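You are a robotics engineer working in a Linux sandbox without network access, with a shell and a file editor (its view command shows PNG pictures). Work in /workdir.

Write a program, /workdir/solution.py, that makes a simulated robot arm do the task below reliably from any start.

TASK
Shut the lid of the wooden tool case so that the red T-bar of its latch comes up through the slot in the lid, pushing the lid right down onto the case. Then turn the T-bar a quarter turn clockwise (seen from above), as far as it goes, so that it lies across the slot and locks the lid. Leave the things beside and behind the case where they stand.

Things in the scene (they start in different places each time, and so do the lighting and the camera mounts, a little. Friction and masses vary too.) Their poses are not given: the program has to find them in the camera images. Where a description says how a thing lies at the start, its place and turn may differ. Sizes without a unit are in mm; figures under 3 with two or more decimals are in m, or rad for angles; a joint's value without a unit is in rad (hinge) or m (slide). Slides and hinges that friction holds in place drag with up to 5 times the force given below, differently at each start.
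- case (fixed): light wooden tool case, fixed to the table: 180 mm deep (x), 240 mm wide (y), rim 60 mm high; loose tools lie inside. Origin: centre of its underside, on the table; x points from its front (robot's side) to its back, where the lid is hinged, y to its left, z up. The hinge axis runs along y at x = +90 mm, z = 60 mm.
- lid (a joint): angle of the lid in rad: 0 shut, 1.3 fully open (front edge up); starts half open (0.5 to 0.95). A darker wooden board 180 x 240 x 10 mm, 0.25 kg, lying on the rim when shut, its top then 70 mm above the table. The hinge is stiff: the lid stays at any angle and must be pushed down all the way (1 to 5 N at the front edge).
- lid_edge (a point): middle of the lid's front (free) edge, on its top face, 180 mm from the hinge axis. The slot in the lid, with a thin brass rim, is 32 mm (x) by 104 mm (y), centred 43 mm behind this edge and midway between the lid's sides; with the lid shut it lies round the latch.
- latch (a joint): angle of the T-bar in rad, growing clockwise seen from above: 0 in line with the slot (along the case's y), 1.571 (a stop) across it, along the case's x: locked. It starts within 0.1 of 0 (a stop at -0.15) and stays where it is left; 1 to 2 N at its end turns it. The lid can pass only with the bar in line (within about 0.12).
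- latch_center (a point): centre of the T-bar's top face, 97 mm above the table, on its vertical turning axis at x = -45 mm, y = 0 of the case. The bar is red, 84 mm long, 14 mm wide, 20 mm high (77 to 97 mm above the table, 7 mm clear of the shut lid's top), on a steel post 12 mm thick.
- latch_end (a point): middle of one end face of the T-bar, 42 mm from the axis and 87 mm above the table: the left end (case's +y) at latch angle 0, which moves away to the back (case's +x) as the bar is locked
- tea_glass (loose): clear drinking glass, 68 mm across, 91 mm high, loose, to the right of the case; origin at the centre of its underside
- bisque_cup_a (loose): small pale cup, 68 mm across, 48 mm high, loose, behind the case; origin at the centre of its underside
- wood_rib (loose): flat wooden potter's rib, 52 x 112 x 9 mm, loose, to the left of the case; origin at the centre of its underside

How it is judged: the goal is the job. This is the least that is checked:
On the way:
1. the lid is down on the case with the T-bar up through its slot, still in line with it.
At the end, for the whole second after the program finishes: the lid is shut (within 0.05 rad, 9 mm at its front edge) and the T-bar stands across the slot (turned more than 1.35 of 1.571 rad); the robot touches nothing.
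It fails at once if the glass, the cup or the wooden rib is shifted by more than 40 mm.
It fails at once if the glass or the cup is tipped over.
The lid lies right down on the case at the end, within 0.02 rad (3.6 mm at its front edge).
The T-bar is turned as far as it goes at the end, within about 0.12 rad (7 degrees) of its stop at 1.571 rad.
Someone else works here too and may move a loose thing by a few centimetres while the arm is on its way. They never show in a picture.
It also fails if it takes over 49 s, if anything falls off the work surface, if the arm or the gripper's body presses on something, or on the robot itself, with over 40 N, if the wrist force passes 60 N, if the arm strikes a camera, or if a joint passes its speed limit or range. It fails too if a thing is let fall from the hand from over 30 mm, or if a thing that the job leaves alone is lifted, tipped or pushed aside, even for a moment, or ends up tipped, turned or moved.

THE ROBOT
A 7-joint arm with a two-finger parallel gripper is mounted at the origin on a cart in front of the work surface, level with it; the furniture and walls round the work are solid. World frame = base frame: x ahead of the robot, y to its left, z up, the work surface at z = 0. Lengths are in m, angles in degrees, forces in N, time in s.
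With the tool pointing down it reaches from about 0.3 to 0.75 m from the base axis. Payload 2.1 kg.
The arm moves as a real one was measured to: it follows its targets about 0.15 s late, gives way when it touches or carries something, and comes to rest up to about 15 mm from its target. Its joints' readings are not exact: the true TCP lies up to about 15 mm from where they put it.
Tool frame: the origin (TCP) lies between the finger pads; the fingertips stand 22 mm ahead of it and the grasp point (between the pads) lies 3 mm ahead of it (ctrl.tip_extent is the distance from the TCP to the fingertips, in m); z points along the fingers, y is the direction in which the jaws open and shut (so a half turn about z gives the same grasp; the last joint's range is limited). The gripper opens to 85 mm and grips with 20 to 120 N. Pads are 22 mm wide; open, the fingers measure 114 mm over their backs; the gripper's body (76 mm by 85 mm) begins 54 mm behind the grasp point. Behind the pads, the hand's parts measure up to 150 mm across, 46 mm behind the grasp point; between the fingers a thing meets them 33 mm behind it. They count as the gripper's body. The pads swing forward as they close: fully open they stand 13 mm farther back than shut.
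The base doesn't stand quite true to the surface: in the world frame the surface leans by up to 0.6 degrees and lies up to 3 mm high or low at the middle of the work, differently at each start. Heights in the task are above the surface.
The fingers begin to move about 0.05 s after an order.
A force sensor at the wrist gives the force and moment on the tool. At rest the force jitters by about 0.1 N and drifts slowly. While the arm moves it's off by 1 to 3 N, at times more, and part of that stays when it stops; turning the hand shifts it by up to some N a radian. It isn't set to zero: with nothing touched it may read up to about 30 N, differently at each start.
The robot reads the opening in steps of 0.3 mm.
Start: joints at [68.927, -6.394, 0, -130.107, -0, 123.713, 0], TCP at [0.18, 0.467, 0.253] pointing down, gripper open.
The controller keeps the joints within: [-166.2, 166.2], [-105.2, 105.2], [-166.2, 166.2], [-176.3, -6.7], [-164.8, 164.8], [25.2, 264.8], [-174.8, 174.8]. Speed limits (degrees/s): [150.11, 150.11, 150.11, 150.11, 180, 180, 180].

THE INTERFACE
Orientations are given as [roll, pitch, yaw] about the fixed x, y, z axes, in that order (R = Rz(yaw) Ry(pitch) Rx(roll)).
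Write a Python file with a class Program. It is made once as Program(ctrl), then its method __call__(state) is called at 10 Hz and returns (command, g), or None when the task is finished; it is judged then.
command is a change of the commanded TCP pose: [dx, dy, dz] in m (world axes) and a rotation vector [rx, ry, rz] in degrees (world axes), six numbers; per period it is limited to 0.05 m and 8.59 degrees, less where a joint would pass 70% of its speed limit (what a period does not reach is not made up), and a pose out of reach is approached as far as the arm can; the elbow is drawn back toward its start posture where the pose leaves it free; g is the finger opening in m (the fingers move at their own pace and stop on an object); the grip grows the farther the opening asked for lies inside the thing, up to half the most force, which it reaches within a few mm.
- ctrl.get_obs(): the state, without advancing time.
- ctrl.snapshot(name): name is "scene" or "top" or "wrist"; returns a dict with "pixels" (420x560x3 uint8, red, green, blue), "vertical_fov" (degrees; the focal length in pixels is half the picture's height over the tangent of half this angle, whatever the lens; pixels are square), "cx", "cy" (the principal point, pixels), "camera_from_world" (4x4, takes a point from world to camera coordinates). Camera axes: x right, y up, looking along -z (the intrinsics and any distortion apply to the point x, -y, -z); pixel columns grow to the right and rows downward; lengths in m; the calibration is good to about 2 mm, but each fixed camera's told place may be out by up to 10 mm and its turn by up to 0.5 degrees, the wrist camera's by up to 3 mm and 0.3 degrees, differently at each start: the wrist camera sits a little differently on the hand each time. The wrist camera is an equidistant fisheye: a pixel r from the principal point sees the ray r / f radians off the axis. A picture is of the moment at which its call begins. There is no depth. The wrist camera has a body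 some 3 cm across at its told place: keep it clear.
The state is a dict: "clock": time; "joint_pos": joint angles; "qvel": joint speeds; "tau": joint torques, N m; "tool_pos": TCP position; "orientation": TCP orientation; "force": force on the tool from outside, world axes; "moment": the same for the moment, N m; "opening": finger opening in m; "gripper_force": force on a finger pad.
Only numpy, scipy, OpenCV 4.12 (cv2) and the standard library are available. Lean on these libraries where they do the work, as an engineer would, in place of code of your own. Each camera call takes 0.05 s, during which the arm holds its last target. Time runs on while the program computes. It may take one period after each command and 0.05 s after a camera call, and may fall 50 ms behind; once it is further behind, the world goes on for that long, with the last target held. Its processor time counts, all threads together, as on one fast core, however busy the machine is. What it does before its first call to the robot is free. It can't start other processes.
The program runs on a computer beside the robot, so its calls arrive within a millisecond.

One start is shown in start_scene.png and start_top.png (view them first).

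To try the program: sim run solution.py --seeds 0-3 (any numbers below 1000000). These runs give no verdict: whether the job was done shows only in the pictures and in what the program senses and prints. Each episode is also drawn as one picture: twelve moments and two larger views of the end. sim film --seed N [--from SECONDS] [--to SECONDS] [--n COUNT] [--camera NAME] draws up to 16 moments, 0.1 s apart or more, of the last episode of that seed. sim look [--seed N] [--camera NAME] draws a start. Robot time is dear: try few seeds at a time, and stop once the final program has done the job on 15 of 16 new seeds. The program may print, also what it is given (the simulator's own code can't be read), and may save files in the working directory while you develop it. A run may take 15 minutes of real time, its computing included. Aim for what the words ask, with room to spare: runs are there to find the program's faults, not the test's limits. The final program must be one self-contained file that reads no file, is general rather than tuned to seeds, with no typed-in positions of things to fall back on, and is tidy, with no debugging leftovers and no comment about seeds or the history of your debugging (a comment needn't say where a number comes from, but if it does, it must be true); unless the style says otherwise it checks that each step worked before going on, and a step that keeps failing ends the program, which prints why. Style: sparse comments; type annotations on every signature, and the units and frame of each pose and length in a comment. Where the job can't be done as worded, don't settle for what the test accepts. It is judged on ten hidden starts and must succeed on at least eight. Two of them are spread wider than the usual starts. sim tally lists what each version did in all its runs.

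View /workdir/start_scene.png

View /workdir/start_top.png

```bash
cd /workdir; ls -la; sim --help; sim run --help; sim look --help; sim film --help; nproc; python3 -V
```

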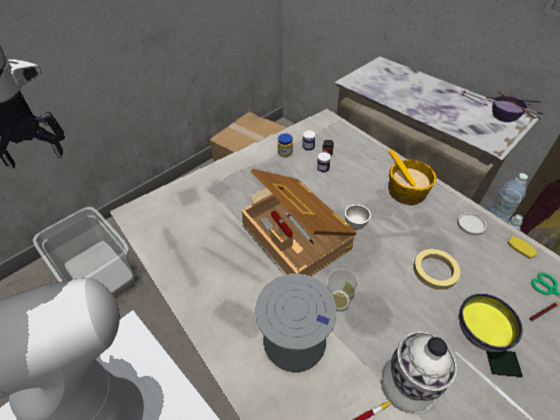

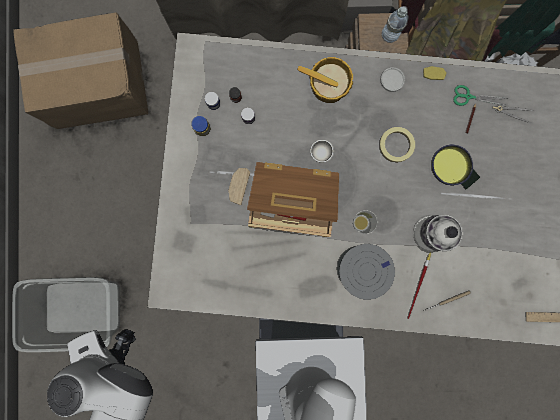

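```text
total 688
drwxr-xr-x  3 agent agent   4096 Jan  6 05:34 .
drwxr-xr-x 23 root  root    4096 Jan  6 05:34 ..
drwxr-xr-x  2 agent agent   4096 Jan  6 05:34 pics
-rw-r--r--  1 agent agent 371183 Jan  1  1970 start_scene.png
-rw-r--r--  1 agent agent 318891 Jan  1  1970 start_top.png
usage: sim [-h] {run,look,film,tally} ...

positional arguments:
  {run,look,film,tally}

options:
  -h, --help            show this help message and exit
usage: sim run [-h] [--seeds SEEDS] [--film] program

positional arguments:
  program

options:
  -h, --help     show this help message and exit
  --seeds SEEDS
  --film
usage: sim look [-h] [--seed SEED] [--camera CAMERA]

options:
  -h, --help       show this help message and exit
  --seed SEED
  --camera CAMERA
usage: sim film [-h] [--seed SEED] [--from START] [--to STOP] [--n N]
                [--camera CAMERA]

options:
  -h, --help       show this help message and exit
  --seed SEED
  --from START
  --to STOP
  --n N
  --camera CAMERA
4
Python 3.13.15
```

```bash
cd /workdir; ls -la . pics; sim tally; for s in 0 1 2 3 4 5; do sim look --seed $s; done; sim look --seed 0 --camera wrist; ls pics; python3 -c "import cv2, scipy, numpy; print(cv2.__version__, scipy.__version__)"; python3 -c "import matplotlib"; python3 -c "import mujoco"
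```

```text
.:
total 688
drwxr-xr-x  3 agent agent   4096 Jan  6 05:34 .
drwxr-xr-x 23 root  root    4096 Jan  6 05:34 ..
drwxr-xr-x  2 agent agent   4096 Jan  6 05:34 pics
-rw-r--r--  1 agent agent 371183 Jan  1  1970 start_scene.png
-rw-r--r--  1 agent agent 318891 Jan  1  1970 start_top.png

pics:
total 8
drwxr-xr-x 2 agent agent 4096 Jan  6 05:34 .
drwxr-xr-x 3 agent agent 4096 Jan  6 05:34 ..
no runs yet
picture: /workdir/pics/look_1.png
picture: /workdir/pics/look_2.png
picture: /workdir/pics/look_3.png
picture: /workdir/pics/look_4.png
picture: /workdir/pics/look_5.png
picture: /workdir/pics/look_6.png
picture: /workdir/pics/look_7.png
look_1.png
look_2.png
look_3.png
look_4.png
look_5.png
look_6.png
look_7.png
4.12.0 1.16.1
Traceback (most recent call last):
  File "<string>", line 1, in <module>
    import matplotlib
ModuleNotFoundError: No module named 'matplotlib'
```

```bash
cd /workdir; python3 -c "
import cv2,numpy as np
ims=[cv2.imread(f'pics/look_{i}.png') for i in range(1,8)]
print([i.shape for i in ims])
"
```

View /workdir/pics/look_1.png

View /workdir/pics/look_7.png

```text
[(420, 560, 3), (420, 560, 3), (420, 560, 3), (420, 560, 3), (420, 560, 3), (420, 560, 3), (420, 560, 3)]
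```

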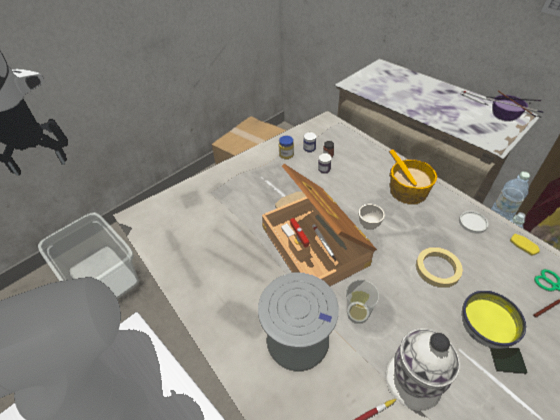

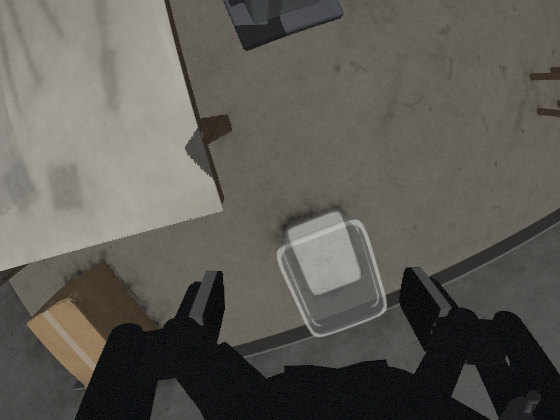

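```bash
cd /workdir; mkdir -p dev data; for s in 0 1 2 3 4 5; do sim look --seed $s --camera top >/dev/null; done; python3 -c "
import cv2,numpy as np
a=[cv2.imread(f'pics/look_{i}.png')[110:380,170:450] for i in range(1,7)]
b=[cv2.imread(f'pics/look_{i}.png')[70:340,160:440] for i in range(8,14)]
cv2.imwrite('dev/m.png',np.vstack([np.hstack(a),np.hstack(b)]))
"
cat > dev/dump.py <<'E'
import numpy as np, pickle, time
class Program:
    def __init__(s, ctrl):
        s.c=ctrl
    def __call__(s, st):
        d={n:s.c.snapshot(n) for n in ('scene','top','wrist')}
        d['state']=st
        np.set_printoptions(precision=4,suppress=True)
        print(st, s.c.tip_extent)
        for n in ('scene','top','wrist'):
            print(n,{k:v for k,v in d[n].items() if k not in('pixels','camera_from_world')}); print(np.linalg.inv(d[n]['camera_from_world']))
        pickle.dump(d,open('data/start_%d.pkl'%(int(d['top']['pixels'].sum())),'wb'))
        return None
E
sim run dev/dump.py --seeds 0; ls data
```

View /workdir/dev/m.png

```text
seed 0: ran (1.45 s)
  peaks (forces smoothed over 0.04 s; joint_speed as a share of its limit): {'wrist_N': 0.07, 'joint_speed': 0.0}
  printed:
    {'clock': 0.0, 'joint_pos': array([  68.9267,   -6.0909,    0.0008, -130.0689,   -0.    ,  123.7213,
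              0.0003]), 'qvel': array([-0.0558,  0.0003, -0.0625, -0.0143,  0.0154,  0.0718,  0.0131]), 'tau': array([ -0.1092, -28.1911,  -0.1585,  23.4848,   0.6567,   2.5479,
            -0.0432]), 'tool_pos': array([0.1797, 0.4665, 0.251 ]), 'orientation': array([179.9999,   0.2566,  68.9272]), 'force': array([ 2.5691,  4.8361, -8.0939]), 'moment': array([ 0.1153, -0.1575, -0.0594]), 'gripper_force': 0.0, 'opening': 0.085428} 0.022
    scene {'vertical_fov': 59.65913171724138, 'cx': 286.6934477972075, 'cy': 204.1302975819537}
    [[ 0.6923  0.5348 -0.4845  0.1089]
     [-0.7209  0.4834 -0.4966 -0.3867]
     [-0.0313  0.6931  0.7202  0.7722]
     [ 0.      0.      0.      1.    ]]
    top {'vertical_fov': 46.09703399726102, 'cx': 283.68790837332796, 'cy': 208.5781928080679}
    [[-0.0002  0.9964 -0.0851  0.4483]
     [-1.     -0.0005 -0.0042  0.0718]
     [-0.0042  0.0851  0.9964  1.4563]
     [ 0.      0.      0.      1.    ]]
    wrist {'vertical_fov': 65.70646984690485, 'cx': 279.13723261403686, 'cy': 206.01919463958544}
    [[-0.933  -0.3426 -0.1103  0.1657]
     [ 0.3599 -0.8872 -0.2888  0.3861]
     [ 0.0011 -0.3091  0.951   0.3702]
     [ 0.      0.      0.      1.    ]]
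1 run
start_77647013.pkl
```

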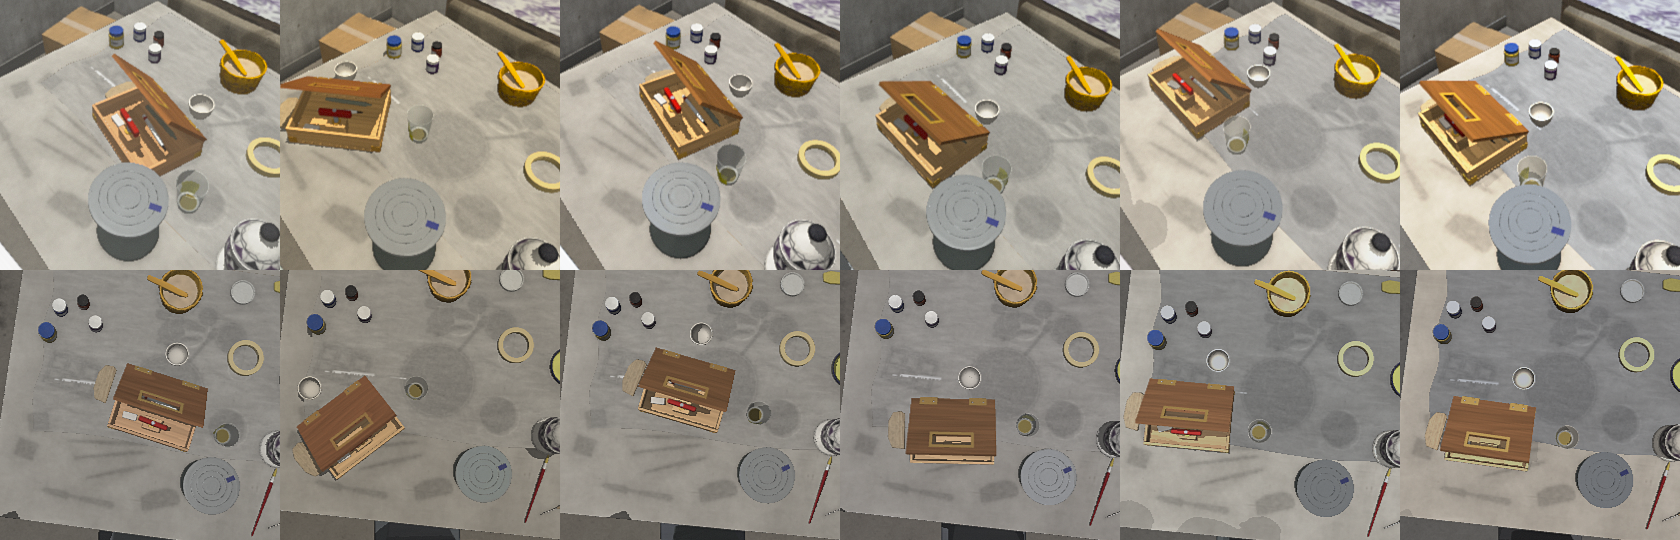

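```bash
cd /workdir; mkdir -p looks; for s in $(seq 0 29); do for c in top scene; do f=$(sim look --seed $s --camera $c | awk '{print $2}'); cp $f looks/${c}_$s.png; done; done; python3 -c "
import cv2,numpy as np
b=[cv2.imread(f'looks/top_{i}.png')[70:330,140:420] for i in range(6,30)]
cv2.imwrite('dev/m.png',np.vstack([np.hstack(b[i:i+6]) for i in range(0,24,6)]))
b=[cv2.imread(f'looks/scene_{i}.png')[100:360,140:420] for i in range(6,30)]
cv2.imwrite('dev/m2.png',np.vstack([np.hstack(b[i:i+6]) for i in range(0,24,6)]))
"
```

View /workdir/dev/m.png

View /workdir/dev/m2.png

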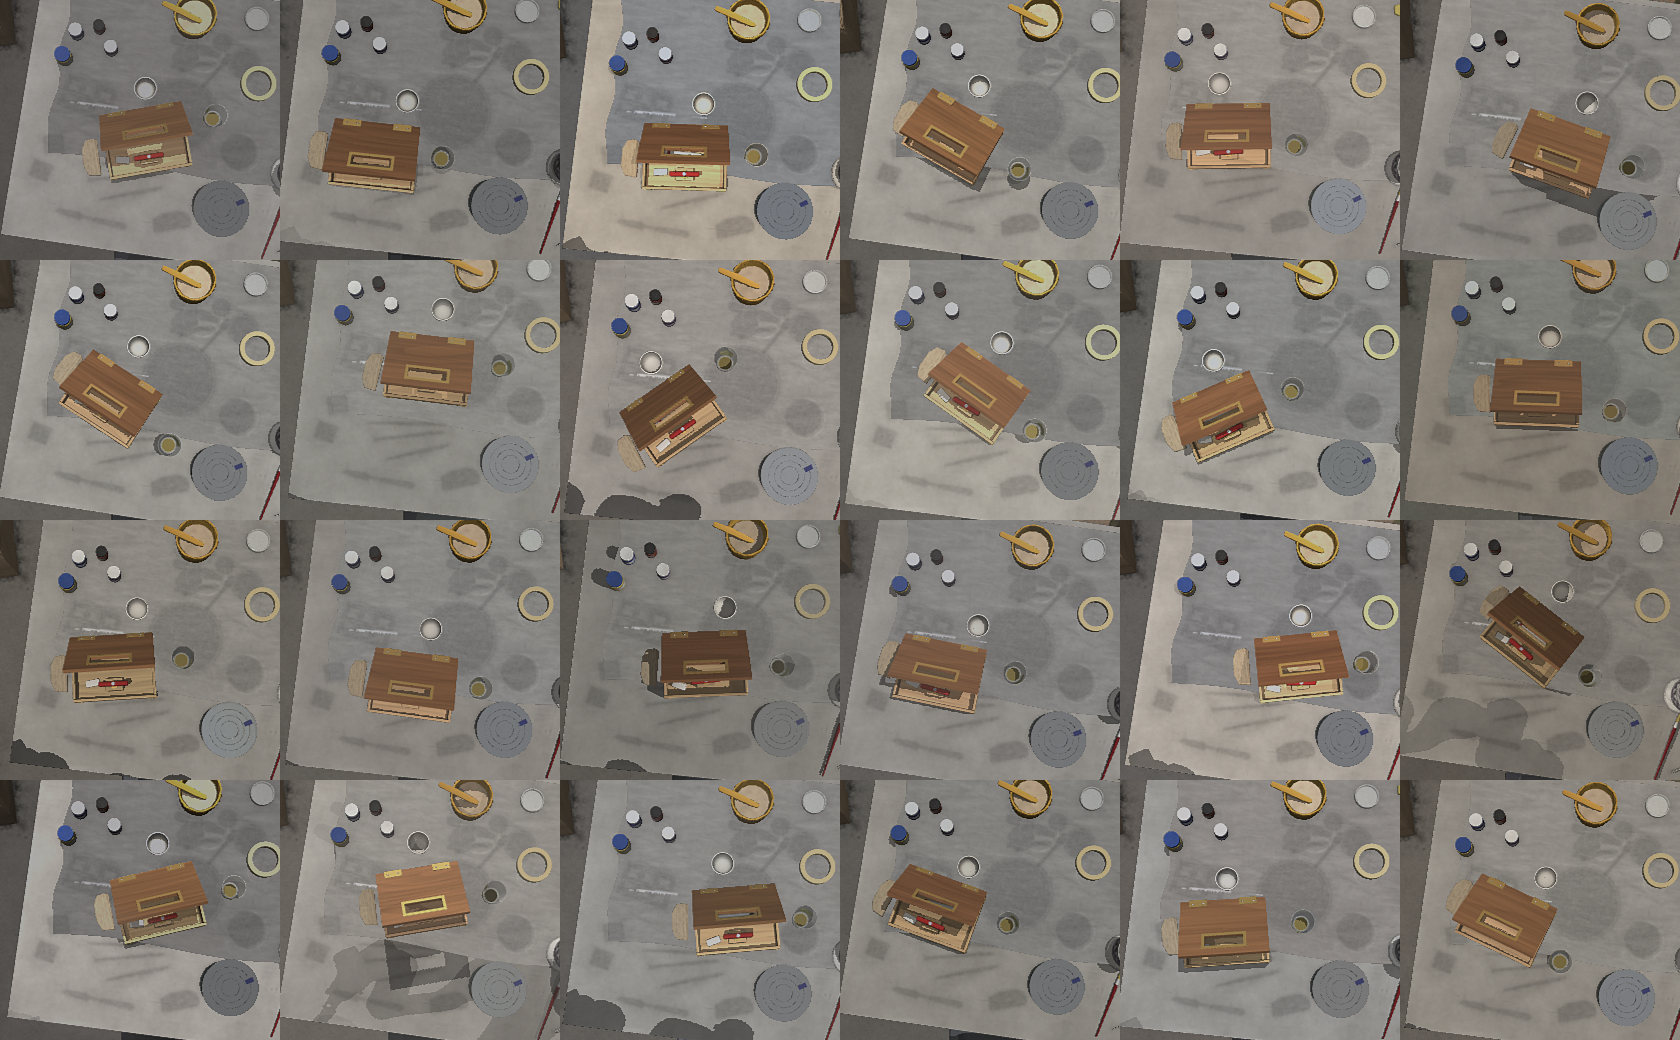

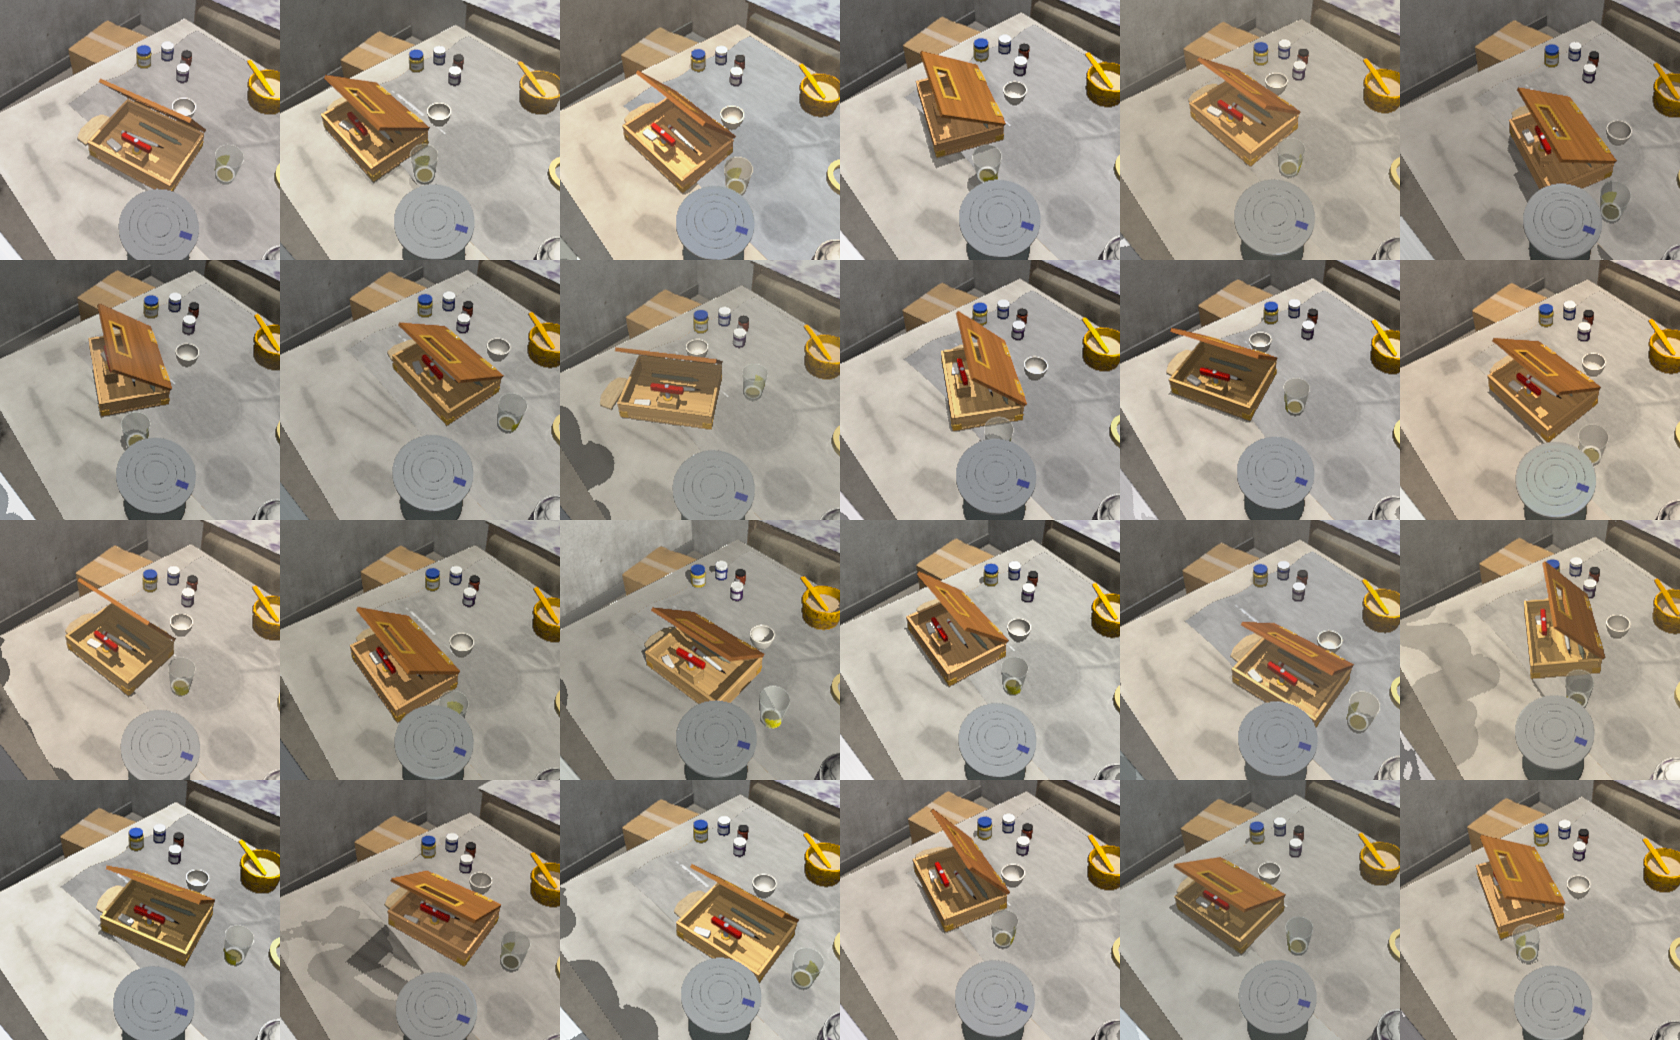

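```bash
cd /workdir; cat > dev/ch.py <<'E'
import cv2,numpy as np
def maps(im):
    f=im[...,::-1].astype(np.float32)+4
    L=np.log(f); a=L[...,0]-L[...,2]; b=L[...,0]-L[...,1]
    return a-np.median(a), b-np.median(b)
rows=[]
for c,sl in (('top',np.s_[90:300,150:400]),('scene',np.s_[110:320,170:420])):
    r=[[],[]]
    for s in (5,8,14,20,23,25,26):
        a,b=maps(cv2.imread(f'looks/{c}_{s}.png'))
        r[0].append(cv2.applyColorMap(np.clip(a[sl]*255/1.2,0,255).astype(np.uint8),cv2.COLORMAP_TURBO))
        r[1].append(cv2.applyColorMap(np.clip(b[sl]*255/.6,0,255).astype(np.uint8),cv2.COLORMAP_TURBO))
    rows+= [np.hstack(x) for x in r]
bar=cv2.applyColorMap(np.tile(np.linspace(0,255,1750).astype(np.uint8),(20,1)),cv2.COLORMAP_TURBO)
cv2.imwrite('dev/m.png',np.vstack(rows+[bar]))
E
python3 dev/ch.py
```

View /workdir/dev/m.png

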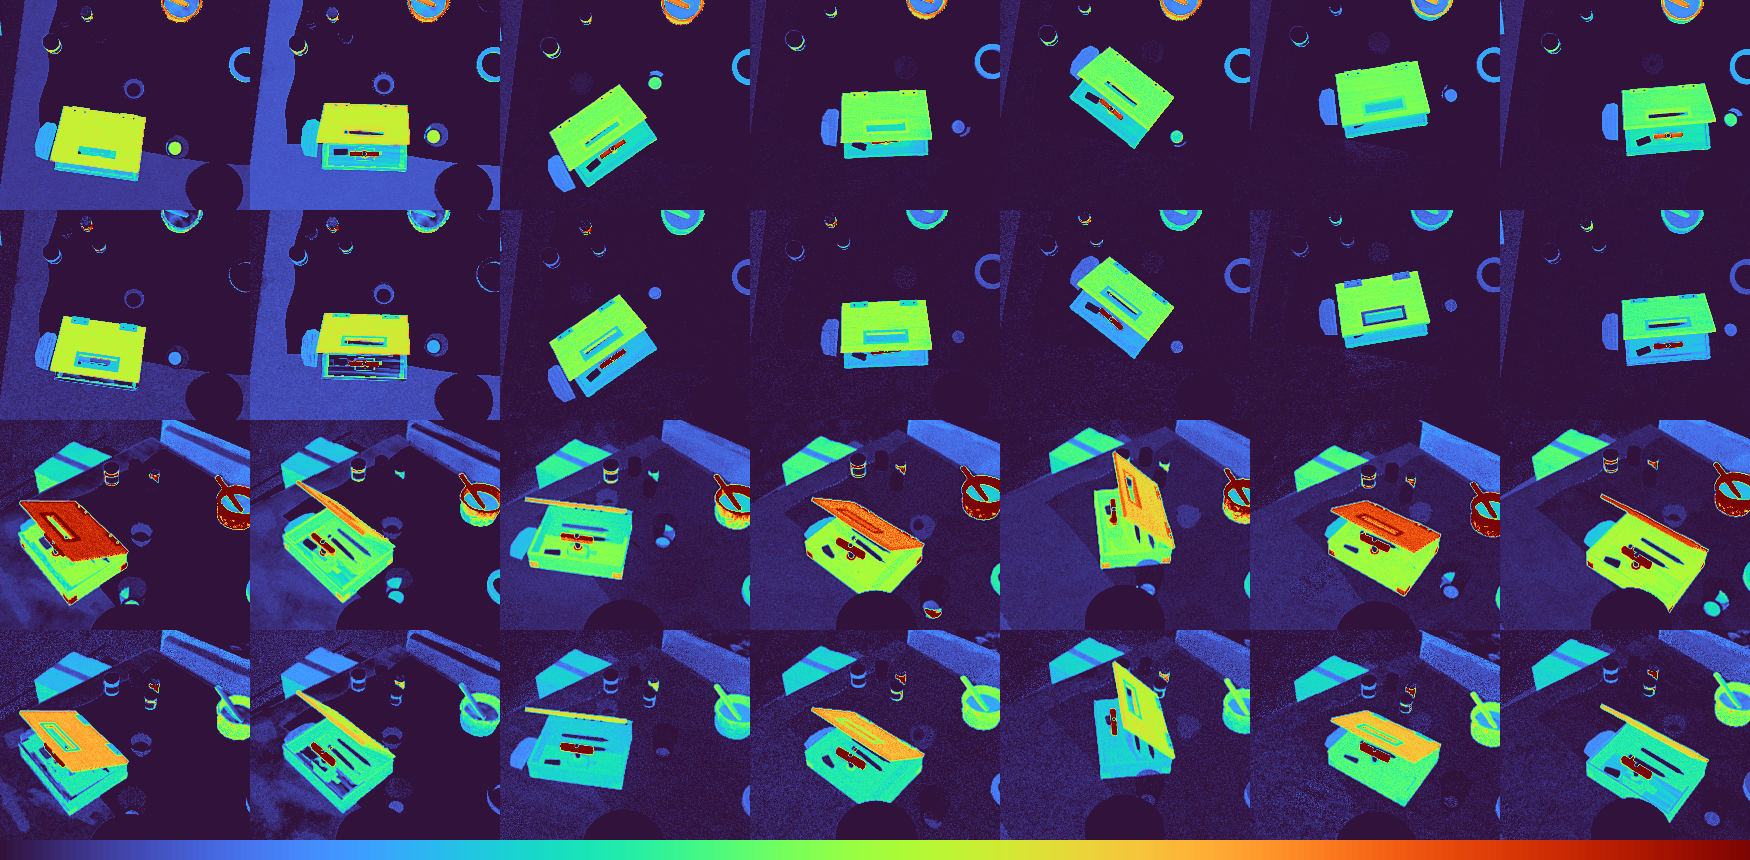

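```bash
cd /workdir; cat > solution.py <<'E'
"""Shut the tool case's lid with the fingertips, then grip its T-bar and turn it to the stop.

Lengths are in m, angles in rad, forces in N, moments in N m and times in s. Poses are in the
world frame unless marked "case frame" (origin under the case's centre, x to the hinge, z up).
"""
from typing import Any, Callable, Generator, Optional

import cv2
import numpy as np
from scipy.ndimage import map_coordinates
from scipy.optimize import least_squares
from scipy.spatial.transform import Rotation

Array = np.ndarray
Order = tuple[list[float], float]  # TCP step (m and degrees, world axes), finger opening (m)
Steps = Generator[Order, None, Any]
Model = Callable[[Array], Array]  # parameters -> corners of boxes (n x 8 x 3, m, world), nearest box first

PERIOD = 0.1  # s
UP = np.array([0.0, 0.0, 1.0])  # world

CASE_DEPTH, CASE_WIDTH, LID_THICKNESS = 0.180, 0.240, 0.010  # m
HINGE = np.array([0.090, 0.0, 0.060])  # m, case frame
BAR_TOP = np.array([-0.045, 0.0, 0.097])  # m, case frame
BAR_LENGTH, BAR_WIDTH, BAR_HEIGHT = 0.084, 0.014, 0.020  # m
LATCH_STOP = np.pi / 2  # rad, clockwise from the slot
PAD_WIDTH, FULL_OPENING = 0.022, 0.085  # m

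CASE_VIEW = np.array([0.0, 0.0, 0.330])  # TCP, m, case frame
BAR_VIEW = np.array([-0.010, 0.0, 0.200])  # TCP, m, case frame
PUSH_RADIUS, PUSH_SIDE = 0.160, 0.088  # m from the hinge axis, m to the left of the lid's middle
GRIP_CLEARANCE = 0.009  # m, fingertips above the shut lid
GRIP_OPENING = 0.050  # m
SEAT_FORCE, MAX_FORCE = 10.0, 36.0  # N above the hinge's drag, N in all
STOP_MOMENT = 0.8  # N m
ATTEMPTS = 3


class Failure(Exception):
    """A step cannot be completed."""


def wrap(angle: float) -> float:
    return (angle + np.pi) % (2 * np.pi) - np.pi


def rot_z(angle: float) -> Array:
    c, s = np.cos(angle), np.sin(angle)
    return np.array([[c, -s, 0.0], [s, c, 0.0], [0.0, 0.0, 1.0]])


def pointing_down(yaw: float) -> Rotation:
    return Rotation.from_euler("xyz", [np.pi, 0.0, yaw])


def to_world(pose: Array, points: Array) -> Array:
    # pose starts with x, y, z (m) and yaw (rad), world; points in m, in the pose's frame
    return points @ rot_z(pose[3]).T + pose[:3]


def swing(points: Array, angle: float) -> Array:
    # points of the shut lid -> the same with the lid open by angle (m, case frame)
    c, s = np.cos(angle), np.sin(angle)
    return (points - HINGE) @ np.array([[c, 0.0, -s], [0.0, 1.0, 0.0], [s, 0.0, c]]) + HINGE


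def box(depth: float, width: float, bottom: float, top: float) -> Array:
    # corners (m) of a box centred on its frame's z axis
    return np.array([[x * depth, y * width, z] for x in (-0.5, 0.5) for y in (-0.5, 0.5) for z in (bottom, top)])


def case_model(case: Array) -> Array:
    # case: x, y, z (m) and yaw (rad) of the case frame in the world, then the lid's angle (rad)
    lid = swing(box(CASE_DEPTH, CASE_WIDTH, HINGE[2], HINGE[2] + LID_THICKNESS), case[4])
    return to_world(case, np.array([lid, box(CASE_DEPTH, CASE_WIDTH, 0.0, HINGE[2])]))


def bar_model(bar: Array) -> Array:
    # bar: centre of its top face (m) and the yaw (rad) of its short axis, world
    return to_world(bar, box(BAR_WIDTH, BAR_LENGTH, -BAR_HEIGHT, 0.0)[None])


class View:
    """A calibrated picture, reduced to colour ratios that shade and shadow leave alone."""

    def __init__(self, shot: dict[str, Any], fisheye: bool) -> None:
        rgb = np.log(cv2.GaussianBlur(shot["pixels"].astype(np.float32), (0, 0), 0.5) + 6.0)
        warmth, redness = rgb[..., 0] - rgb[..., 2], rgb[..., 0] - rgb[..., 1]
        self.warmth = warmth - np.median(warmth[::4, ::4])  # lid > case > table
        self.redness = redness  # T-bar > lid
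        self.fisheye = fisheye
        self.focal = rgb.shape[0] / 2 / np.tan(np.radians(shot["vertical_fov"]) / 2)  # pixels
        self.centre = np.array([shot["cx"], shot["cy"]])  # pixels
        transform = np.asarray(shot["camera_from_world"])
        self.axes = np.diag([1.0, -1.0, -1.0]) @ transform[:3, :3]  # rows: right, down, ahead; world
        self.eye = -transform[:3, :3].T @ transform[:3, 3]  # m, world

    def project(self, points: Array) -> Array:
        # points (m, world) -> pixels (column, row)
        local = (points - self.eye) @ self.axes.T
        side, depth = local[..., :2], local[..., 2:]
        if not self.fisheye:
            return self.centre + self.focal * side / depth
        radius = np.linalg.norm(side, axis=-1, keepdims=True) + 1e-12
        return self.centre + self.focal * np.arctan2(radius, depth) * side / radius

    def on_plane(self, pixels: Array, height: float) -> Array:
        # pixels (column, row) -> points (m, world) on the plane z = height
        side = (pixels - self.centre) / self.focal
        if self.fisheye:
            radius = np.linalg.norm(side, axis=-1, keepdims=True) + 1e-12
            side = side * np.tan(radius) / radius
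        rays = np.column_stack([side, np.ones(len(side))]) @ self.axes
        return self.eye + rays * (height - self.eye[2]) / rays[:, 2:]

    def rectangles(self, mask: Array, height: float) -> list[tuple[Array, float, float]]:
        # per blob on the plane z = height: pose (m, yaw of the short axis in rad; world), length, width (m)
        mask = cv2.morphologyEx(mask.astype(np.uint8), cv2.MORPH_OPEN, np.ones((3, 3), np.uint8))
        found = []
        for contour in cv2.findContours(mask, cv2.RETR_EXTERNAL, cv2.CHAIN_APPROX_SIMPLE)[0]:
            if cv2.contourArea(contour) > 100:
                flat = self.on_plane(contour[:, 0], height)[:, :2]
                (x, y), (a, b), turn = cv2.minAreaRect(flat.astype(np.float32))
                yaw = np.radians(turn + (90 if a > b else 0))
                found.append((np.array([x, y, height, yaw]), max(a, b), min(a, b)))
        return found


def outline(corners: Array) -> tuple[Array, Array]:
    """Sample the visible outlines of projected boxes: weights on the corners, and outward normals."""
    weights, normals, nearer = [], [], []
    for index, pixels in enumerate(corners.astype(np.float32)):
        hull = cv2.convexHull(pixels, returnPoints=False)[:, 0]
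        for a, b in zip(hull, np.roll(hull, -1)):
            edge = pixels[b] - pixels[a]
            length = np.linalg.norm(edge)
            for share in np.linspace(0, 1, min(int(length / 4), 16) + 2)[1:-1]:
                point = (pixels[a] + share * edge).tolist()
                if all(cv2.pointPolygonTest(other, point, True) < -4 for other in nearer):
                    row = np.zeros(corners.shape[:2])
                    row[index, [a, b]] = 1 - share, share
                    weights.append(row.ravel())
                    normals.append([edge[1] / length, -edge[0] / length])
        nearer.append(pixels[hull])
    return np.array(weights), np.array(normals)


def fit_outline(view: View, image: Array, model: Model, guess: Array, spread: Array,
                reaches: tuple[int, ...]) -> tuple[Array, float]:
    """Pull a model's outline onto steps in the image, searching each of the reaches (pixels) in turn.

    spread is how far each parameter is expected to lie from the guess. Returns the parameters
    and the share of the outline that lies on a step.
    """
    params, support = guess, 0.0
    for reach in reaches:
        weights, normals = outline(view.project(model(params)))
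        start = view.project(weights @ model(params).reshape(-1, 3))
        offsets = np.arange(-reach - 1.5, reach + 1.6, 0.25)
        lines = start[:, None] + offsets[:, None] * normals[:, None]
        profiles = map_coordinates(image, [lines[..., 1], lines[..., 0]], order=1, mode="nearest")
        drops = -np.gradient(cv2.GaussianBlur(profiles, (13, 1), 3.0), 0.25, axis=1)[:, 6:-6]
        seen = drops.max(axis=1) > 0.03
        if seen.sum() < 10:
            return params, 0.0
        edges = start + offsets[6 + drops.argmax(axis=1), None] * normals

        def misses(trial: Array) -> Array:
            pixels = view.project(weights @ model(trial).reshape(-1, 3))
            return np.sum((pixels - edges) * normals, axis=1)[seen]

        def residuals(trial: Array) -> Array:
            return np.concatenate([misses(trial), (trial - guess) / spread])

        params = least_squares(residuals, params, x_scale=spread, loss="cauchy",
                               f_scale=max(0.7, reach / 5), max_nfev=12).x
        support = float(np.sum(np.abs(misses(params)) < 1.5) / len(seen))
    return params, support


def find_case(view: View) -> tuple[Array, float]:
    """Try each lid-sized wooden patch of the top view; returns the best case (see case_model) and its support."""
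    lid_angle = 0.7  # rad, half open
    lid_centre = swing(np.array([0.0, 0.0, HINGE[2] + LID_THICKNESS]), lid_angle)  # m, case frame
    spread = np.array([0.05, 0.05, 1e-4, 0.5, 0.5])
    best = np.zeros(5), 0.0
    for level in (0.5, 0.6, 0.4, 0.7, 0.3):
        for pose, length, width in view.rectangles(view.warmth > level, lid_centre[2]):
            if 0.8 < length / CASE_WIDTH < 1.4 and 0.2 < width / CASE_DEPTH < 1.3:
                bearing = np.arctan2(pose[1], pose[0])
                pose[3] = bearing + wrap(2 * (pose[3] - bearing)) / 2  # the hinge is on the far side
                guess = np.array([*to_world(pose, -lid_centre), pose[3], lid_angle])
                case, support = fit_outline(view, view.warmth, case_model, guess, spread, (12, 6, 3))
                if support > best[1]:
                    best = case, support
        if best[1] > 0.85:
            break
    return best


def find_bar(view: View, case: Array) -> tuple[Array, float]:
    """Find the T-bar above the shut lid; returns the bar (see bar_model) and its support."""
    expected = to_world(case, BAR_TOP)  # m, world
    lid = np.zeros(view.redness.shape, np.uint8)
    cv2.fillConvexPoly(lid, cv2.convexHull(view.project(case_model(case)[0]).astype(np.int32)), 1)
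    red = lid & (view.redness > np.median(view.redness[lid > 0]) + 0.35)
    red = cv2.morphologyEx(red, cv2.MORPH_CLOSE, np.ones((25, 25), np.uint8))  # bridges the steel post
    for pose, length, _ in view.rectangles(red, expected[2]):
        if 0.7 < length / BAR_LENGTH < 1.4 and np.linalg.norm(pose[:3] - expected) < 0.025:
            halfway = case[3] - LATCH_STOP / 2
            guess = np.array([*expected, halfway + wrap(2 * (pose[3] - halfway)) / 2])
            return fit_outline(view, view.redness, bar_model, guess, np.array([0.01, 0.01, 1e-4, 0.3]), (10, 5, 3))
    return np.zeros(4), 0.0


class Program:
    def __init__(self, ctrl: Any) -> None:
        cv2.setNumThreads(1)
        self.ctrl = ctrl
        self.state: dict[str, Any] = ctrl.get_obs()
        self.target = self.position  # commanded TCP, m, world
        self.target_rotation = self.rotation  # commanded TCP orientation, world
        self.opening = FULL_OPENING  # m
        self.steps = self.job()

    def __call__(self, state: dict[str, Any]) -> Optional[Order]:
        self.state = state
        return next(self.steps, None)

    @property
    def position(self) -> Array:  # TCP, m, world
        return np.array(self.state["tool_pos"], float)

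    @property
    def rotation(self) -> Rotation:  # TCP orientation, world
        return Rotation.from_euler("xyz", self.state["orientation"], degrees=True)

    @property
    def yaw(self) -> float:  # TCP, rad, world
        return float(np.radians(self.state["orientation"][2]))

    @property
    def wrench(self) -> Array:  # N and N m, world axes, not zeroed
        return np.concatenate([self.state["force"], self.state["moment"]])

    def step(self, shift: Array = np.zeros(3), turn: Array = np.zeros(3)) -> Order:
        # shift (m) and rotation vector (rad) of the commanded pose, world axes
        self.target = self.target + shift
        self.target_rotation = Rotation.from_rotvec(turn) * self.target_rotation
        return [*shift, *np.degrees(turn)], self.opening

    def hold(self, duration: float) -> Steps:
        """Stand still; returns the mean wrench."""
        readings = []
        for _ in range(round(duration / PERIOD)):
            yield self.step()
            readings.append(self.wrench)
        return np.mean(readings[-3:], axis=0)

    def glide(self, shift: Array, turn: Array = np.zeros(3), speed: float = 0.2) -> Steps:
        # shift (m) and rotation vector (rad), world axes; mean speed in m/s
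        duration = max(np.linalg.norm(shift) / speed, np.linalg.norm(turn) / 0.8, 0.4)
        eased = (1 - np.cos(np.linspace(0, np.pi, int(np.ceil(duration / PERIOD)) + 1))) / 2
        for share in np.diff(eased):
            yield self.step(share * shift, share * turn)

    def error_to(self, position: Array, yaw: float) -> tuple[Array, Array]:
        # from the TCP to a pose pointing down (m, rad, world): shift (m) and rotation vector (rad)
        return position - self.position, (pointing_down(yaw) * self.rotation.inv()).as_rotvec()

    def move(self, position: Array, yaw: float, tolerance: float, speed: float = 0.2) -> Steps:
        # TCP position and tolerance in m, yaw in rad, world; mean speed in m/s
        yield from self.glide(*self.error_to(position, yaw), speed)
        yield from self.hold(0.2)
        for _ in range(15):
            shift, turn = self.error_to(position, yaw)
            if np.linalg.norm(shift) < tolerance and np.linalg.norm(turn) < 10 * tolerance:
                return
            yield self.step(0.3 * np.clip(shift, -0.01, 0.01), 0.3 * np.clip(turn, -0.05, 0.05))
        if np.linalg.norm(position - self.position) > tolerance + 0.006:
            raise Failure("the arm does not reach its target")

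    def view(self, camera: str) -> View:
        return View(self.ctrl.snapshot(camera), fisheye=camera == "wrist")

    def locate_case(self) -> Steps:
        for _ in range(ATTEMPTS):
            case, support = find_case(self.view("top"))
            if support > 0.6:
                return case
            yield from self.hold(0.2)
        raise Failure("the top camera does not show the case")

    def inspect_case(self, guess: Array) -> Steps:
        """Measure the case from the wrist, whose view shares the errors of the joint readings."""
        self.opening = FULL_OPENING
        spread = np.array([0.02, 0.02, 0.01, 0.1, 0.2])
        for attempt in range(ATTEMPTS):
            yield from self.move(to_world(guess, CASE_VIEW + 0.03 * attempt * UP), guess[3], 0.02)
            yield from self.hold(0.3)
            view = self.view("wrist")
            case, support = fit_outline(view, view.warmth, case_model, guess, spread, (40, 25, 12, 6, 3))
            if support > 0.6:
                return case
        raise Failure("the wrist camera does not show the case")

    def inspect_bar(self, case: Array) -> Steps:
        self.opening = FULL_OPENING
        for attempt in range(ATTEMPTS):
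            yield from self.move(to_world(case, BAR_VIEW + 0.03 * attempt * UP), case[3], 0.015)
            yield from self.hold(0.3)
            bar, support = find_bar(self.view("wrist"), case)
            if support > 0.5:
                return bar
        raise Failure("the wrist camera does not show the T-bar above the lid")

    def push_position(self, case: Array, angle: float) -> Array:
        # TCP (m, world) at which the fingertips' near edge touches a lid open by angle (rad)
        contact = swing(HINGE + [-PUSH_RADIUS, PUSH_SIDE, LID_THICKNESS], angle)
        return to_world(case, contact + [PAD_WIDTH / 2, 0.0, self.ctrl.tip_extent])

    def pushed_angle(self, case: Array) -> float:
        # the inverse of push_position: the lid's angle (rad) if it touches the fingertips
        x, _, z = (self.position - case[:3]) @ rot_z(case[3]) - [PAD_WIDTH / 2, 0.0, self.ctrl.tip_extent] - HINGE
        return float(np.arctan2(z, -x) - np.arcsin(LID_THICKNESS / np.hypot(x, z)))

    def push_lid(self, case: Array) -> Steps:
        """Follow the lid's arc until the rim pushes back; returns the TCP's height there (m, world)."""
        self.opening = 0.0
        angle = case[4] + 0.16
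        start = self.push_position(case, angle)
        yield from self.move(start + 0.04 * UP, case[3], 0.02)
        yield from self.move(start, case[3], 0.004)
        zero = yield from self.hold(0.3)
        drags = [0.0]
        while True:
            reached = self.pushed_angle(case)
            normal = rot_z(case[3]) @ [np.sin(reached), 0.0, np.cos(reached)]
            force = (self.wrench - zero)[:3] @ normal
            if reached > 0.08:
                drags.append(force)
            seated = reached < 0.08 and force > np.median(drags[-8:]) + SEAT_FORCE
            if seated or force > MAX_FORCE or angle < reached - 0.5 or reached < -0.12:
                break
            advance = 0.025 if reached > 0.16 else 0.009
            yield self.step(self.push_position(case, angle - advance) - self.push_position(case, angle))
            angle -= advance
        yield from self.hold(0.3)
        height = self.position[2]
        yield from self.glide(self.push_position(case, reached + 0.1) - self.push_position(case, angle) + 0.04 * UP, speed=0.1)
        return height

    def shut_lid(self, case: Array) -> Steps:
        """Returns the case and the TCP's height (m, world) with the fingertips on its shut lid."""
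        for _ in range(ATTEMPTS):
            height = yield from self.push_lid(case)
            case = yield from self.inspect_case(np.append(case[:4], 0.0))
            if case[4] < 0.06:
                return case, height
        raise Failure("the lid does not go down")

    def turn_bar(self, case: Array, bar: Array, height: float) -> Steps:
        grip = np.array([bar[0], bar[1], height + GRIP_CLEARANCE])  # TCP, m, world
        yaw = bar[3] + np.pi / 2
        self.opening = GRIP_OPENING
        yield from self.move(grip + 0.035 * UP, yaw, 0.003)
        yield from self.move(grip, yaw, 0.0015, speed=0.05)
        zero = yield from self.hold(0.3)
        self.opening = 0.0
        yield from self.hold(0.8)
        if abs(self.state["opening"] - BAR_WIDTH) < 0.006:
            turned = 0.0
            span = wrap(self.yaw - case[3])
            while turned < span + 0.3:
                load = self.wrench - zero
                if load[5] > STOP_MOMENT:
                    break
                advance = 0.06 if wrap(self.yaw - case[3]) > 0.25 else 0.02
                yield self.step(turn=-advance * UP)
                turned += advance
            yield from self.hold(0.3)
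        self.opening = GRIP_OPENING
        yield from self.hold(0.6)
        yield from self.glide(0.05 * UP, speed=0.1)

    def lock_latch(self, case: Array, height: float) -> Steps:
        bar = yield from self.inspect_bar(case)
        for _ in range(ATTEMPTS):
            yield from self.turn_bar(case, bar, height)
            bar = yield from self.inspect_bar(case)
            if wrap(case[3] - bar[3]) > LATCH_STOP - 0.06:
                return
        raise Failure("the T-bar does not turn to its stop")

    def job(self) -> Steps:
        try:
            case = yield from self.locate_case()
            case = yield from self.inspect_case(case)
            case, height = yield from self.shut_lid(case)
            yield from self.lock_latch(case, height)
            print("Done")
        except Failure as failure:
            print(f"Stopped: {failure}")
E
cat > dev/tail.py <<'E'

# ---- development logging, appended to a copy of the solution ----
import pickle as _pk, time as _t
np.set_printoptions(precision=4, suppress=True, linewidth=200)
_fit = fit_outline
_LOG = {'shots': [], 'rows': [], 'fits': []}
def fit_outline(view, image, model, guess, spread, reaches):
    t=_t.process_time()
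    p, s = _fit(view, image, model, guess, spread, reaches)
    _LOG['fits'].append((len(_LOG['shots'])-1, model.__name__, guess, p, s))
    print('%.1f'%_LOG['shots'][-1][2]['clock'], _LOG['shots'][-1][0], model.__name__, p, 'sup %.2f cpu %.2f'%(s,_t.process_time()-t))
    return p, s
class _C:
    def __init__(s, c): s.c=c; s.tip_extent=c.tip_extent
    def get_obs(s): return s.c.get_obs()
    def snapshot(s, n):
        o=s.c.get_obs(); d=s.c.snapshot(n); _LOG['shots'].append((n,d,o)); return d
_P = Program
class Program(_P):
    def __init__(s, c): super().__init__(_C(c))
    def __call__(s, st):
        r = super().__call__(st)
        g=s.steps; names=[]
        while g is not None and hasattr(g,'gi_code'): names.append(g.gi_code.co_name); g=g.gi_yieldfrom
        _LOG['rows'].append((st, r, '/'.join(names[1:])))
        if r is None or len(_LOG['rows'])%100==0:
            name='data/run_%d.pkl'%int(_LOG['shots'][0][1]['cx']*1e5)
            _pk.dump(_LOG, open(name,'wb'))
            if r is None: print(name)
        return r
E
cat > dev/run.sh <<'E'
cd /workdir; cat solution.py dev/tail.py > dev/logged.py; sim run dev/logged.py --seeds $1
E
bash dev/run.sh 0
```

```text
seed 0: ran (29.9 s)
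  peaks (forces smoothed over 0.04 s; joint_speed as a share of its limit): {'wrist_N': 18.56, 'joint_speed': 0.37}
  printed:
    0.0 top case_model [ 0.5689 -0.016  -0.     -0.3111  0.8695] sup 1.00 cpu 0.02
    3.8 wrist case_model [ 0.5688 -0.0327  0.005  -0.2976  0.855 ] sup 0.95 cpu 0.04
    14.4 wrist case_model [ 0.5687 -0.0342  0.0043 -0.2992 -0.0171] sup 0.88 cpu 0.04
    15.7 wrist bar_model [ 0.5258 -0.0141  0.1013 -0.3596] sup 0.50 cpu 0.01
    16.6 wrist bar_model [ 0.5244 -0.0164  0.1013 -0.3899] sup 0.59 cpu 0.02
    28.6 wrist bar_model [ 0.5234 -0.0139  0.1013 -1.8487] sup 0.86 cpu 0.03
    Done
    data/run_28368790.pkl
seed 0 drawn, picture: /workdir/pics/film_2_0.png
1 run
```

View /workdir/pics/film_2_0.png

```bash
cd /workdir; cat > dev/show.py <<'E'
import sys,pickle,cv2,numpy as np
sys.path.insert(0,'/workdir'); import solution as S
L=pickle.load(open(sys.argv[1],'rb'))
out=[]
for i,m,g,p,s in L['fits']:
    n,d,o=L['shots'][i]; v=S.View(d,n=='wrist')
    im=np.ascontiguousarray(d['pixels'][...,::-1])
    for c in v.project(getattr(S,m)(p)):
        cv2.polylines(im,[(cv2.convexHull(c.astype(np.float32))*16).astype(np.int32)],True,(0,255,0),1,cv2.LINE_AA,4)
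    out.append(im)
while len(out)%3: out.append(out[0]*0)
cv2.imwrite('dev/m.png',np.vstack([np.hstack(out[i:i+3]) for i in range(0,len(out),3)]))
E
cat > dev/rows.py <<'E'
import sys,pickle,numpy as np
L=pickle.load(open(sys.argv[1],'rb')); a,b=float(sys.argv[2]),float(sys.argv[3]); k=int(sys.argv[4]) if len(sys.argv)>4 else 1
s0=L['rows'][0][0]; c=np.r_[s0['tool_pos'],0,0,s0['orientation'][2]]
f=lambda v,m:' '.join(m%x for x in v)
for i,(st,r,n) in enumerate(L['rows']):
    if a<=st['clock']<=b and i%k==0:
        o=st['orientation'].copy(); o[0]=o[0]%360-180
        print('%.1f'%st['clock'],'p',f(st['tool_pos']*1e3,'%.1f'),'e',f((c[:3]-st['tool_pos'])*1e3,'%.1f'),'o',f(o,'%.1f'),'ey %.1f'%(c[5]-o[2]),'F',f(st['force']-s0['force'],'%.1f'),'M',f(st['moment']-s0['moment'],'%.2f'),'g %.1f %.0f'%(st['opening']*1e3,st['gripper_force']),'/'.join(n.split('/')[-2:]))
    if r: c=c+r[0]
E
python3 dev/show.py data/run_28368790.pkl; python3 dev/rows.py data/run_28368790.pkl 3 26.5
```

View /workdir/dev/m.png

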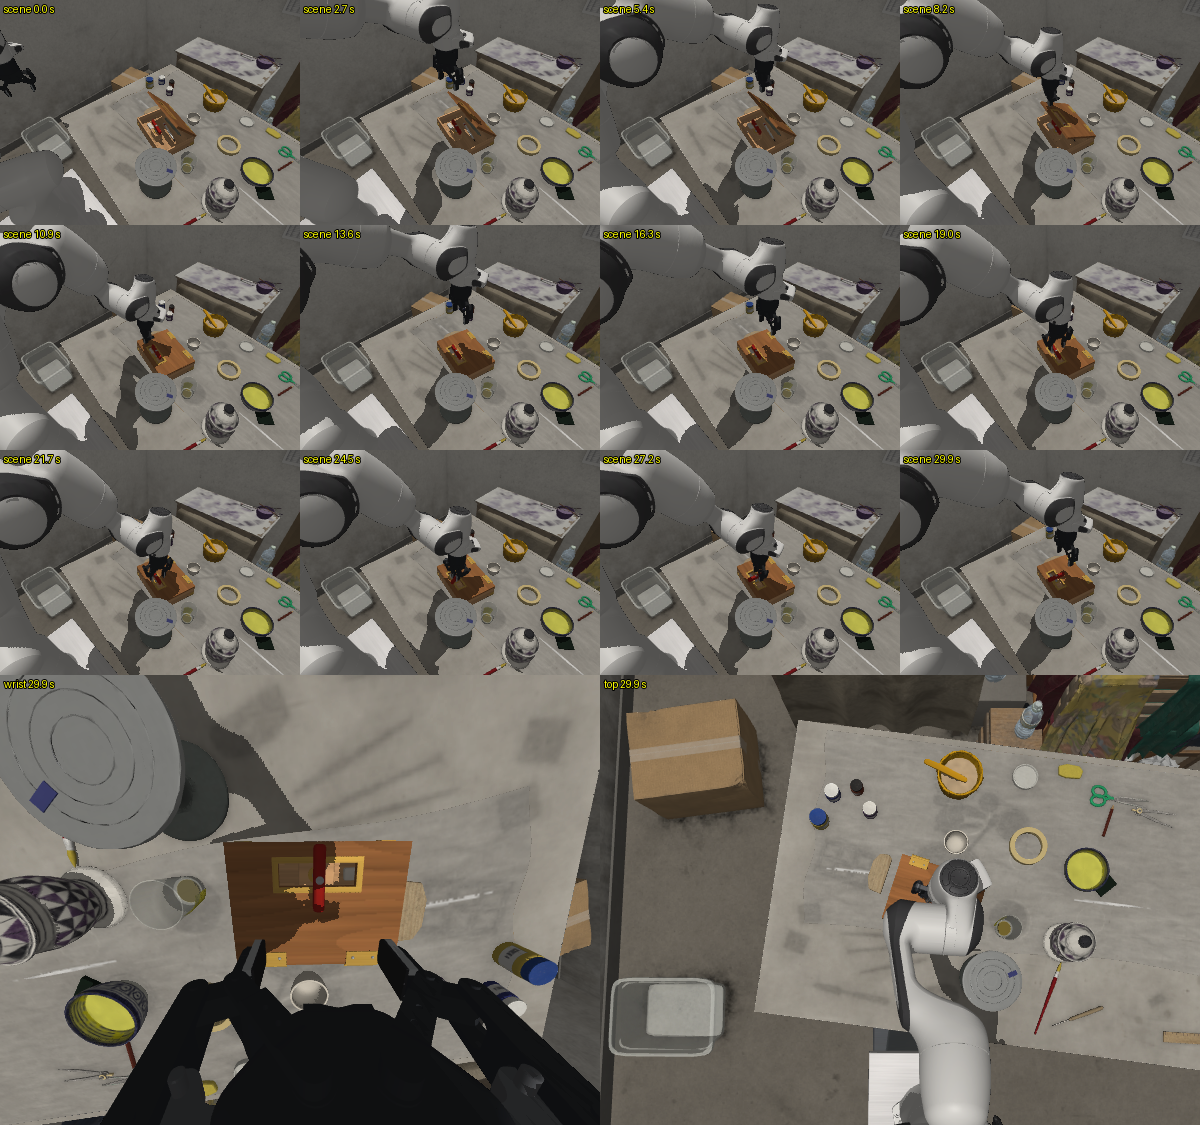

